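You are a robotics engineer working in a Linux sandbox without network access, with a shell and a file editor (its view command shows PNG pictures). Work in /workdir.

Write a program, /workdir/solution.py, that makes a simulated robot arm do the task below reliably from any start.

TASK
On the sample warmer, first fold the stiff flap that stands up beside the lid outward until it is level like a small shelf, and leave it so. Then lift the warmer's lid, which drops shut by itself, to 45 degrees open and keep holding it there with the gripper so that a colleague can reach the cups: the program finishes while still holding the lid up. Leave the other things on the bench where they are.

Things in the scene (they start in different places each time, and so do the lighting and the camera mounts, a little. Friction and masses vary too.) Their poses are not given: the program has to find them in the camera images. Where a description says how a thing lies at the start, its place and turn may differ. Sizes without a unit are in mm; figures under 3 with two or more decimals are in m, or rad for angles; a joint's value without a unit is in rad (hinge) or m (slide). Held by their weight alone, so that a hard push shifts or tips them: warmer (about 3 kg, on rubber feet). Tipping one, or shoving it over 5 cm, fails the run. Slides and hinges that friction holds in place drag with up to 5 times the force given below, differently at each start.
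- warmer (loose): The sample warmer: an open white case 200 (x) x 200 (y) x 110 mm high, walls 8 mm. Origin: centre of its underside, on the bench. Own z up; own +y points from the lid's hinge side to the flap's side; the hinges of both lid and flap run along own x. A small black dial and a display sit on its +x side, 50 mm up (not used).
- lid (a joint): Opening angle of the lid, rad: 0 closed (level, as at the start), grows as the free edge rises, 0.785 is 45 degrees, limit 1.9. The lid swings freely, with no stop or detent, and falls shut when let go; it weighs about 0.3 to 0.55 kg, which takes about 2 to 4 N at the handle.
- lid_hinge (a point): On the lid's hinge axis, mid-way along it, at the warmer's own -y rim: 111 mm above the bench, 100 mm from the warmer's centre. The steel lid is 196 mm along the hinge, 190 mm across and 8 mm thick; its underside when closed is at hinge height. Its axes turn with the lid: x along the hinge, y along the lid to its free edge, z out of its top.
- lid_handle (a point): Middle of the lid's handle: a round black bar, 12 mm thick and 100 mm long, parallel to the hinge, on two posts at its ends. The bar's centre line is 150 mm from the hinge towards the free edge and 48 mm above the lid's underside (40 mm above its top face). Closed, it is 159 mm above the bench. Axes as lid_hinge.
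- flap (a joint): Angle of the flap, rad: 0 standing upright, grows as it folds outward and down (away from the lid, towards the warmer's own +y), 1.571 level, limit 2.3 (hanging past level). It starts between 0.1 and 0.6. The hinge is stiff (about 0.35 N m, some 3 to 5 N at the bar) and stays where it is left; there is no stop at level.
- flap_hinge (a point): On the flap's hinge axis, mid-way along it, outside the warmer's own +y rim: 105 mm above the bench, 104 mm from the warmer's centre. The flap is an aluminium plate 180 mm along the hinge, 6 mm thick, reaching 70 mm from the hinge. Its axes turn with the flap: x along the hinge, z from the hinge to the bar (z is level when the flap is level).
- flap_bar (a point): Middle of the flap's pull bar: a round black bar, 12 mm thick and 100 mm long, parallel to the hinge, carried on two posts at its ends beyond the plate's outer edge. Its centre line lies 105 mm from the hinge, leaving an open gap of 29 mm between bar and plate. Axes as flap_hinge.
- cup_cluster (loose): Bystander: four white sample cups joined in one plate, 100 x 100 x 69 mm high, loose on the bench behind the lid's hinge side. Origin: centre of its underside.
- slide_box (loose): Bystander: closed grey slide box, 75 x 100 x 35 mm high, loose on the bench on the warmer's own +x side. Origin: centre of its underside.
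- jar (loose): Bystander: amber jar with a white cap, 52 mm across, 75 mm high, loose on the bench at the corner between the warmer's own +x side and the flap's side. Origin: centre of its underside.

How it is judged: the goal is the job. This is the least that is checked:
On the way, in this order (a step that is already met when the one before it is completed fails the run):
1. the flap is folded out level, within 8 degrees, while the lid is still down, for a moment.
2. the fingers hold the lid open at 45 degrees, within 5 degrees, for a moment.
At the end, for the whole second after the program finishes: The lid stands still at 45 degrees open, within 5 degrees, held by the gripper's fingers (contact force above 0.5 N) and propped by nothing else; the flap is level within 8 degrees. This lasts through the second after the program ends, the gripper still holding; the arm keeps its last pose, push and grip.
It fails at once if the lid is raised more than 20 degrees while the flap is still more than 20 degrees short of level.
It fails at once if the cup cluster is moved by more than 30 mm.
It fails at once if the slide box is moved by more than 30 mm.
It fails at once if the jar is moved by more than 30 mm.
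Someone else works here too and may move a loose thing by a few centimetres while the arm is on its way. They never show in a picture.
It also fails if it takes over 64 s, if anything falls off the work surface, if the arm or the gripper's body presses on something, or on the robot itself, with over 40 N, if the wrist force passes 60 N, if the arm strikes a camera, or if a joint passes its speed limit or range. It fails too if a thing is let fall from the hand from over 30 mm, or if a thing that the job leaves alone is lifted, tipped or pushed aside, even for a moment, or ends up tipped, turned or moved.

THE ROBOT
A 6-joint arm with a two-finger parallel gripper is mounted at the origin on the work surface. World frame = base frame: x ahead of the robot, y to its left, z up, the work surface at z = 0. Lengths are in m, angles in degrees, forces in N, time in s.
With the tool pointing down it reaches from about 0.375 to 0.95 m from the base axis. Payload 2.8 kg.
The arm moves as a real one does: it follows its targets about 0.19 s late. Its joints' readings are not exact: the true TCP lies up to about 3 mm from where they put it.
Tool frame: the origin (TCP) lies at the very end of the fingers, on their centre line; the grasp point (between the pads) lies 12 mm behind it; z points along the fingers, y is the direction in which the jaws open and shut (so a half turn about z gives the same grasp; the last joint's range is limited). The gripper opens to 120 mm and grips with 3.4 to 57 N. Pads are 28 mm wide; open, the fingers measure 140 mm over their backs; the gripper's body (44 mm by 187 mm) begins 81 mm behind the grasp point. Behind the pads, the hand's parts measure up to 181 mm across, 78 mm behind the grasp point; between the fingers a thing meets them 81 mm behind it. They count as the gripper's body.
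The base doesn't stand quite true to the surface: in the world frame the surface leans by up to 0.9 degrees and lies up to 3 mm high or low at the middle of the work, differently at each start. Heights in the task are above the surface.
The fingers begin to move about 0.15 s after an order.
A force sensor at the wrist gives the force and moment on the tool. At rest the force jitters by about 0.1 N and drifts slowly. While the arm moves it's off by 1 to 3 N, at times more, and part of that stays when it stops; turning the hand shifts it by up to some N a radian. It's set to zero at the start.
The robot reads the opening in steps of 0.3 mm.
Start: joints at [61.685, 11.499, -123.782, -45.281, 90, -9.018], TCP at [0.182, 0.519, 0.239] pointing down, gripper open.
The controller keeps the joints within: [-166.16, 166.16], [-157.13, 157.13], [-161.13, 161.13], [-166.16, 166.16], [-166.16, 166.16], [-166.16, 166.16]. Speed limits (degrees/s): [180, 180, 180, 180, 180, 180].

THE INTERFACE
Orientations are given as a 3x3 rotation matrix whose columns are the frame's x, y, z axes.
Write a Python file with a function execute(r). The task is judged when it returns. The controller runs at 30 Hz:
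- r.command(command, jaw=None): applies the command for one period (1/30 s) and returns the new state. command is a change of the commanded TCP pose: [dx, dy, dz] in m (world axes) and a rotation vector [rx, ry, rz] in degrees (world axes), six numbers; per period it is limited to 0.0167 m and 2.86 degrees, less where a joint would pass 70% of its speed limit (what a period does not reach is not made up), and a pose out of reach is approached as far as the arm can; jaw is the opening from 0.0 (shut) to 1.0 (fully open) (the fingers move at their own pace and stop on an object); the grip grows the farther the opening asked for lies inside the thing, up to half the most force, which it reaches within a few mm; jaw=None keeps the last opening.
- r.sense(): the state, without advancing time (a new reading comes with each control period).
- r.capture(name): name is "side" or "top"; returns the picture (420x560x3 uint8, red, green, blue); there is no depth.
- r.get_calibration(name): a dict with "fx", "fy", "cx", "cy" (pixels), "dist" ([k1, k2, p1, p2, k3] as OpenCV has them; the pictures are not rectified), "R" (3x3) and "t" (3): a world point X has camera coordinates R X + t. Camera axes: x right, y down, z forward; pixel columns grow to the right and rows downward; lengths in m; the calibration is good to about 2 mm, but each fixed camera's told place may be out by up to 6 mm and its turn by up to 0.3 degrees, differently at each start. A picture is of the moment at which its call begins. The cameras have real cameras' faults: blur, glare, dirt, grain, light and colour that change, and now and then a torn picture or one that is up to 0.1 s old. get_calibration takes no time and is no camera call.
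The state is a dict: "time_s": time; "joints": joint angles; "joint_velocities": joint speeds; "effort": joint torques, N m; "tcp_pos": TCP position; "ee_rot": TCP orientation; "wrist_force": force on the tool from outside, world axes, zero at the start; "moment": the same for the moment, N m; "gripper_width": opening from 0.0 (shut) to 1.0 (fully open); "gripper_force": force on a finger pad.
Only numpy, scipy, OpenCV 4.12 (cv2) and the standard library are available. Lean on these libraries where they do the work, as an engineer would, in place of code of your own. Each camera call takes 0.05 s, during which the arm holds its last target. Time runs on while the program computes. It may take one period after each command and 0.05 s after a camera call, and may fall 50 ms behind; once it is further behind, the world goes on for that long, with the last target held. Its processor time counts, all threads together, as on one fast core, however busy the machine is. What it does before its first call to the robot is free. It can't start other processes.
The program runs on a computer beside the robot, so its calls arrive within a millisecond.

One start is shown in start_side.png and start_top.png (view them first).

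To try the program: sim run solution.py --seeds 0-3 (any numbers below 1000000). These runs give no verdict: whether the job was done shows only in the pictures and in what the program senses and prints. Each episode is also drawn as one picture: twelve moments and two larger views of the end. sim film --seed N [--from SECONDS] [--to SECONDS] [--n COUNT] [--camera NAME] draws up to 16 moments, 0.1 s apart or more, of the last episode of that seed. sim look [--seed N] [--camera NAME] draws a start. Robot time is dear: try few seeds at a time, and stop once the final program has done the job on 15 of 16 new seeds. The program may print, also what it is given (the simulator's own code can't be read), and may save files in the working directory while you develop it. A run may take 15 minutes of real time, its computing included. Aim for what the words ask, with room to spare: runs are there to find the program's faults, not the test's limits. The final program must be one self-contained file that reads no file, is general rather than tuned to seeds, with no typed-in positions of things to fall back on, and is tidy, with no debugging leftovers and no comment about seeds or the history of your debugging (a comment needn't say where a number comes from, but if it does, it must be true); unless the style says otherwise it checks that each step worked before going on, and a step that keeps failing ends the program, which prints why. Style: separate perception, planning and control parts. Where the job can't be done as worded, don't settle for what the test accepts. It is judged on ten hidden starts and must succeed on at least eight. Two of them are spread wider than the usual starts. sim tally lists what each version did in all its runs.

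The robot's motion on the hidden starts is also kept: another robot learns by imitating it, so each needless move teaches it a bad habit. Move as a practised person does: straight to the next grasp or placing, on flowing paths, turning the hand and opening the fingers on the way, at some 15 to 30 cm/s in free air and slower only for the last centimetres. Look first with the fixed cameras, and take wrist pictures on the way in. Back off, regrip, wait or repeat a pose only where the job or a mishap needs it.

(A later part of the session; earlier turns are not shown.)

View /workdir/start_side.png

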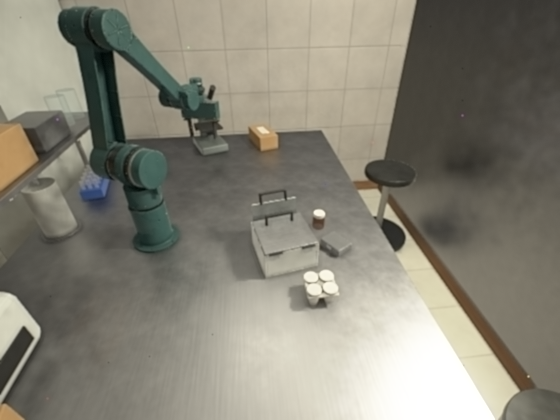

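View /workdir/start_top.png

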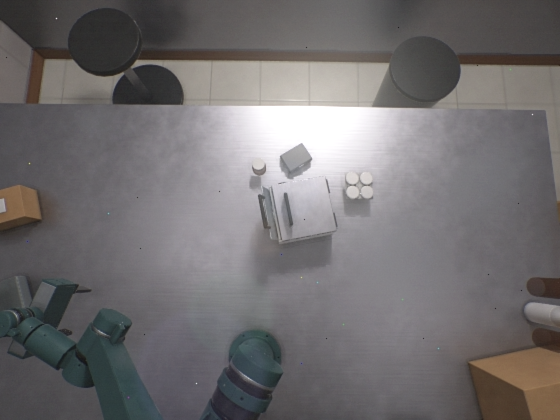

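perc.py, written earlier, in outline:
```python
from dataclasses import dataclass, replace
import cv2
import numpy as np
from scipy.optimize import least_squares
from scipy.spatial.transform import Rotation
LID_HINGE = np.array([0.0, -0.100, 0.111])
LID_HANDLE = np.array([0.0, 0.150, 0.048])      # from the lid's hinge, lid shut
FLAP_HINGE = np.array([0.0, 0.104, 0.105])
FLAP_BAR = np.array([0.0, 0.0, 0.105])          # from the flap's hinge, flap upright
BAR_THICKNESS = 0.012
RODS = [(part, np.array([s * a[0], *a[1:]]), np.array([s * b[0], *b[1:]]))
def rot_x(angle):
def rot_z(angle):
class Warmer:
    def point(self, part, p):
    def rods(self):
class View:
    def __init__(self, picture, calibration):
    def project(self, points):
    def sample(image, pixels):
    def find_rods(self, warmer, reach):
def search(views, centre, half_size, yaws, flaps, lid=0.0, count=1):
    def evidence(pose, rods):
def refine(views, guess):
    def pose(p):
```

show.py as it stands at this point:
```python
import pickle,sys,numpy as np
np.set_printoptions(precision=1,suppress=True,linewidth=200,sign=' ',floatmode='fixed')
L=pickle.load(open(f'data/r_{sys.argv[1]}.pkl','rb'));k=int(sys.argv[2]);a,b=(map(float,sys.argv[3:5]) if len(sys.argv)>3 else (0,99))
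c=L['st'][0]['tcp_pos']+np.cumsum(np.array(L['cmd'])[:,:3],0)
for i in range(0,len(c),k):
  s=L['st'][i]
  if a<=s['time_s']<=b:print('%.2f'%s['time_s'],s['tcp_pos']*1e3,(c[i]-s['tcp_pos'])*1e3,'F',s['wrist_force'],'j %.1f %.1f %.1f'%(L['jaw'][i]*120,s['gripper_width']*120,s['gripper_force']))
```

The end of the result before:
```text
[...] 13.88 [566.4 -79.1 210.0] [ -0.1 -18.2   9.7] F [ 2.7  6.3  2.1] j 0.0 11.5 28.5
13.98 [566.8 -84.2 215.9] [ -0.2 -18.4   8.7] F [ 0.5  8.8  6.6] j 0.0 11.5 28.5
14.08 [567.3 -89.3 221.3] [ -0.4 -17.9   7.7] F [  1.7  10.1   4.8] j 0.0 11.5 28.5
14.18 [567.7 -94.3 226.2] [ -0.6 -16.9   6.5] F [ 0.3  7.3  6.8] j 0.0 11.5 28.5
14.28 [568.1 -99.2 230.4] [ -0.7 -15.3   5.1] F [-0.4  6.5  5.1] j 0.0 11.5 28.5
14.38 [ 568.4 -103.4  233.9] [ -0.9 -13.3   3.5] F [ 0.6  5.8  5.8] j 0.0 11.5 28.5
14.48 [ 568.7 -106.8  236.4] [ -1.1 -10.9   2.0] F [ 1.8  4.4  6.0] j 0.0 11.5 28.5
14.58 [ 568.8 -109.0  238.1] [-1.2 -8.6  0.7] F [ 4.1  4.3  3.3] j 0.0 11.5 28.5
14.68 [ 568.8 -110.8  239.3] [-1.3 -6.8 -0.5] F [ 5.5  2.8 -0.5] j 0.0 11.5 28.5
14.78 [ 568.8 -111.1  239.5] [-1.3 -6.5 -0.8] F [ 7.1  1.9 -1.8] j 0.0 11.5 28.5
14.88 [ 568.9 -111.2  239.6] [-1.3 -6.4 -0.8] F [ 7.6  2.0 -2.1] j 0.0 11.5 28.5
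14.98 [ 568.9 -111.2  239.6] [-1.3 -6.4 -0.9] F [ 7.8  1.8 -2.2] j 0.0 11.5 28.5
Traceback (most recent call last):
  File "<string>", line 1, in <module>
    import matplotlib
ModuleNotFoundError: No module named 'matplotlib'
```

View /workdir/pics/film_11_4.png

```bash
cd /workdir; cat > crops.py <<'E'
import pickle,sys
from perc import *
L=pickle.load(open(f'data/r_{sys.argv[1]}.pkl','rb'))
V=[View(x,L['cal'][n]) for t,n,x in L['im'][:2]]
w=search(V,np.array([.6,0,0]),(.3,.4),np.radians(np.arange(-180,180,6)),[.1,.23,.35,.48,.6])[0]
T=[]
for t,n,x in L['im']:
    u=View(x,L['cal'][n]).project(w.point('case',np.array([0,.08,.15]))).astype(int)-70
    a=cv2.resize(x[u[1]:u[1]+140,u[0]:u[0]+140,::-1],None,fx=3,fy=3,interpolation=cv2.INTER_CUBIC);cv2.putText(a,'%.2f'%t,(5,20),0,.7,(0,255,255),2);T.append(a)
while len(T)%4:T.append(0*T[0])
cv2.imwrite('z.png',np.vstack([np.hstack(T[i:i+4]) for i in range(0,len(T),4)]))
E
python3 crops.py 949199; python3 -c "
import pickle,numpy as np
from scipy.spatial.transform import Rotation as R
np.set_printoptions(precision=2,suppress=True,linewidth=200)
L=pickle.load(open('data/r_949199.pkl','rb'));Q=R.from_matrix(L['st'][0]['ee_rot'])
for i,(s,c) in enumerate(zip(L['st'],L['cmd'])):
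  Q=R.from_rotvec(np.radians(c[3:]))*Q
  if i%15==0:print('%.2f'%s['time_s'],s['joints'],np.degrees((Q*R.from_matrix(s['ee_rot']).inv()).as_rotvec()),s['moment'])
"
```

View /workdir/z.png

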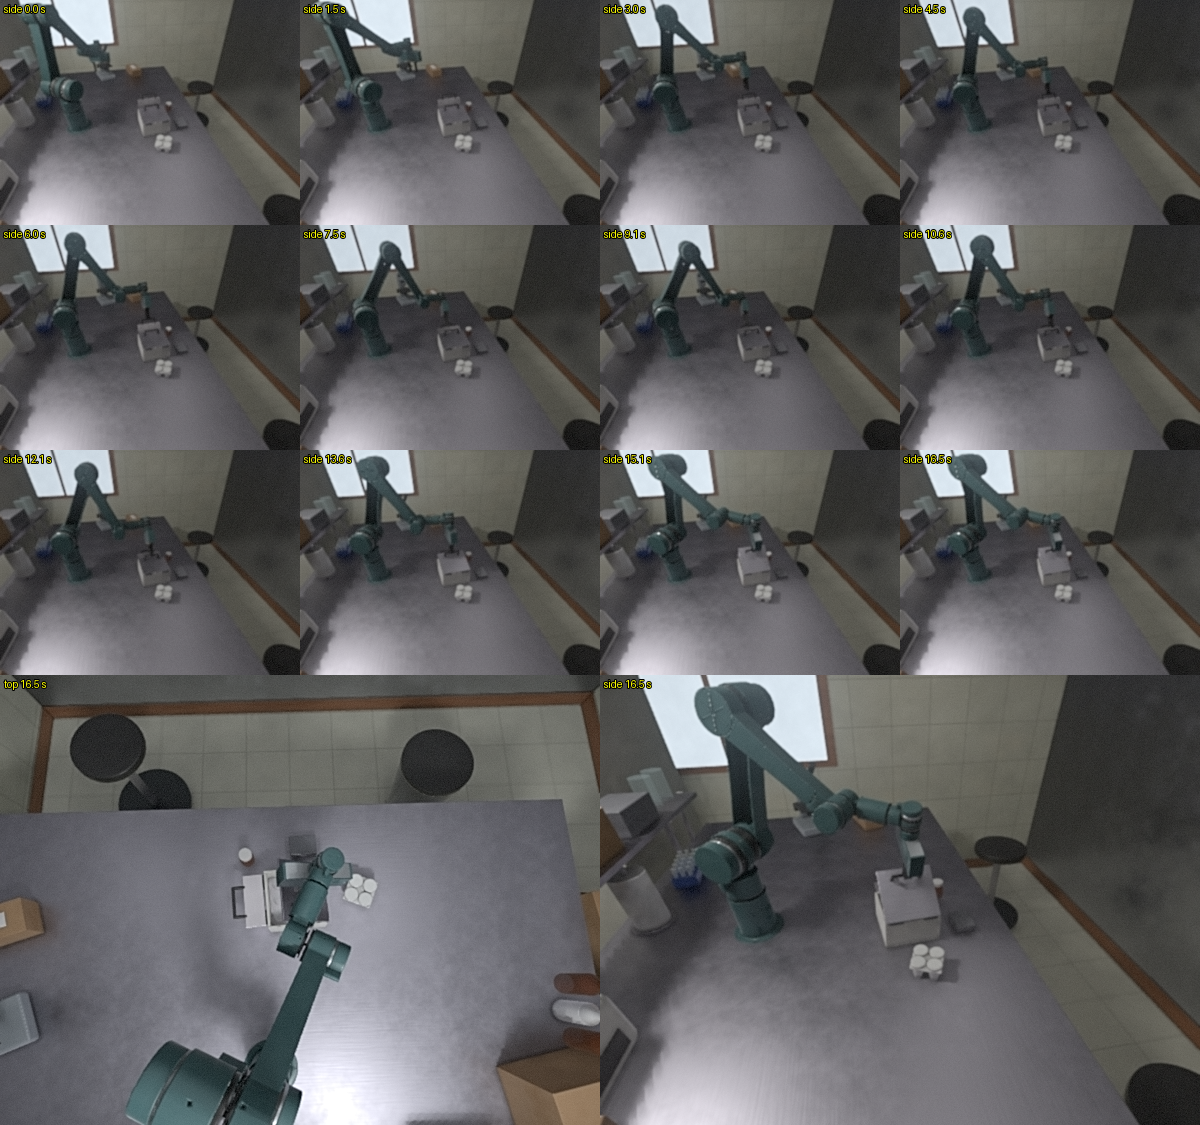

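```text
0.00 [  61.69   11.79 -124.17  -45.     90.     -9.02] [0. 0. 0.] [ 0.   -0.    0.01]
0.88 [  59.27    9.54 -125.25  -44.85   89.99  -11.14] [-1.24  0.21 -0.97] [0.07 0.02 0.  ]
1.38 [  48.04    2.24 -129.17  -40.98   87.33  -15.07] [-2.52 -0.66 -5.74] [0.05 0.03 0.  ]
1.88 [  31.94   -0.75 -129.53  -37.43   79.61   -9.78] [-3.19 -1.53 -9.83] [ 0.13  0.1  -0.01]
2.48 [  16.36    8.19 -124.14  -39.72   69.94    4.06] [-1.58 -0.87 -5.84] [ 0.29  0.02 -0.01]
3.08 [   8.85   18.64 -122.68  -50.29   67.19    5.27] [-0.06  1.01 -0.32] [ 0.34 -0.02  0.01]
3.58 [   7.42   22.43 -123.88  -55.76   67.05    3.69] [ 0.07  0.9  -0.36] [ 0.35  0.01 -0.  ]
4.18 [   7.39   22.56 -123.95  -55.95   67.03    3.65] [ 0.09  0.88 -0.36] [0.35 0.02 0.  ]
4.68 [   7.39   22.56 -123.95  -55.95   67.03    3.65] [ 0.09  0.88 -0.36] [ 0.35  0.03 -0.  ]
5.18 [   7.31   22.56 -123.96  -55.93   66.67    3.54] [ 0.46  0.84 -0.39] [-0.4   0.06  0.22]
5.68 [   7.31   22.58 -123.96  -55.95   66.66    3.54] [-0.    0.82 -0.39] [-0.46  0.31  0.11]
6.18 [   9.37   24.16 -123.58  -56.04   63.68    6.06] [-1.34  0.91 -0.28] [-0.97 -0.35  0.5 ]
6.68 [  13.46   28.61 -122.2   -55.84   58.03   11.14] [-2.02  0.84 -0.37] [-0.9   0.51  0.01]
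7.18 [  16.71   34.16 -120.34  -55.37   52.19   16.  ] [-1.64  0.71 -0.47] [-0.77  0.52 -0.07]
7.68 [  18.14   37.88 -119.09  -55.08   48.56   18.75] [-0.21  0.73 -0.52] [-0.65  0.47 -0.07]
8.18 [  18.27   38.29 -118.95  -55.03   48.13   19.05] [ 0.27  0.76 -0.53] [-0.67  0.51 -0.09]
8.78 [  18.52   38.35 -118.67  -54.58   48.42   19.27] [ 0.05  0.62 -0.56] [ 0.59  0.03 -0.01]
9.28 [  19.89   34.15 -117.43  -48.38   49.32   20.66] [ 1.47  0.68 -0.69] [ 0.62  0.04 -0.01]
9.88 [  13.23   23.02 -120.7   -48.53   55.89   10.65] [ 2.99  1.03 -0.74] [ 0.48  0.03 -0.01]
10.48 [   0.82   25.41 -126.03  -64.69   61.11   -3.94] [ 0.29  1.37 -0.6 ] [ 0.38  0.04 -0.01]
10.98 [  -1.69   30.41 -127.12  -71.75   61.43   -6.71] [ 0.12  1.01 -0.52] [ 0.42  0.03 -0.01]
11.48 [  -1.85   30.64 -127.26  -72.     61.45   -6.79] [ 0.1   0.84 -0.45] [ 0.42  0.03 -0.01]
11.98 [  -1.98   30.62 -127.25  -72.09   60.9    -6.82] [ 0.65  0.93 -0.3 ] [-1.4   0.23 -0.15]
12.48 [  -2.08   30.6  -127.24  -72.17   60.55   -6.93] [ 1.02  0.97 -0.27] [-2.43  0.68 -0.2 ]
12.98 [  -3.34   29.43 -127.24  -70.96   64.07   -8.22] [ 3.76  0.92 -0.36] [-0.66 -0.92  0.73]
13.48 [  -9.71   22.22 -126.14  -62.12   77.61  -14.1 ] [ 5.6   1.03 -0.35] [ 0.3  -1.05  0.45]
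13.98 [ -18.68   16.58 -121.36  -47.24   93.72  -22.59] [ 4.7   1.1  -0.16] [ 1.19 -0.06  0.19]
14.48 [ -24.89   15.37 -115.85  -34.68  103.55  -29.35] [1.27 0.93 0.11] [ 0.84 -0.24  0.16]
14.98 [ -25.76   15.35 -114.83  -32.63  104.7   -30.37] [-0.17  0.78  0.16] [-0.22 -1.46 -0.19]
```

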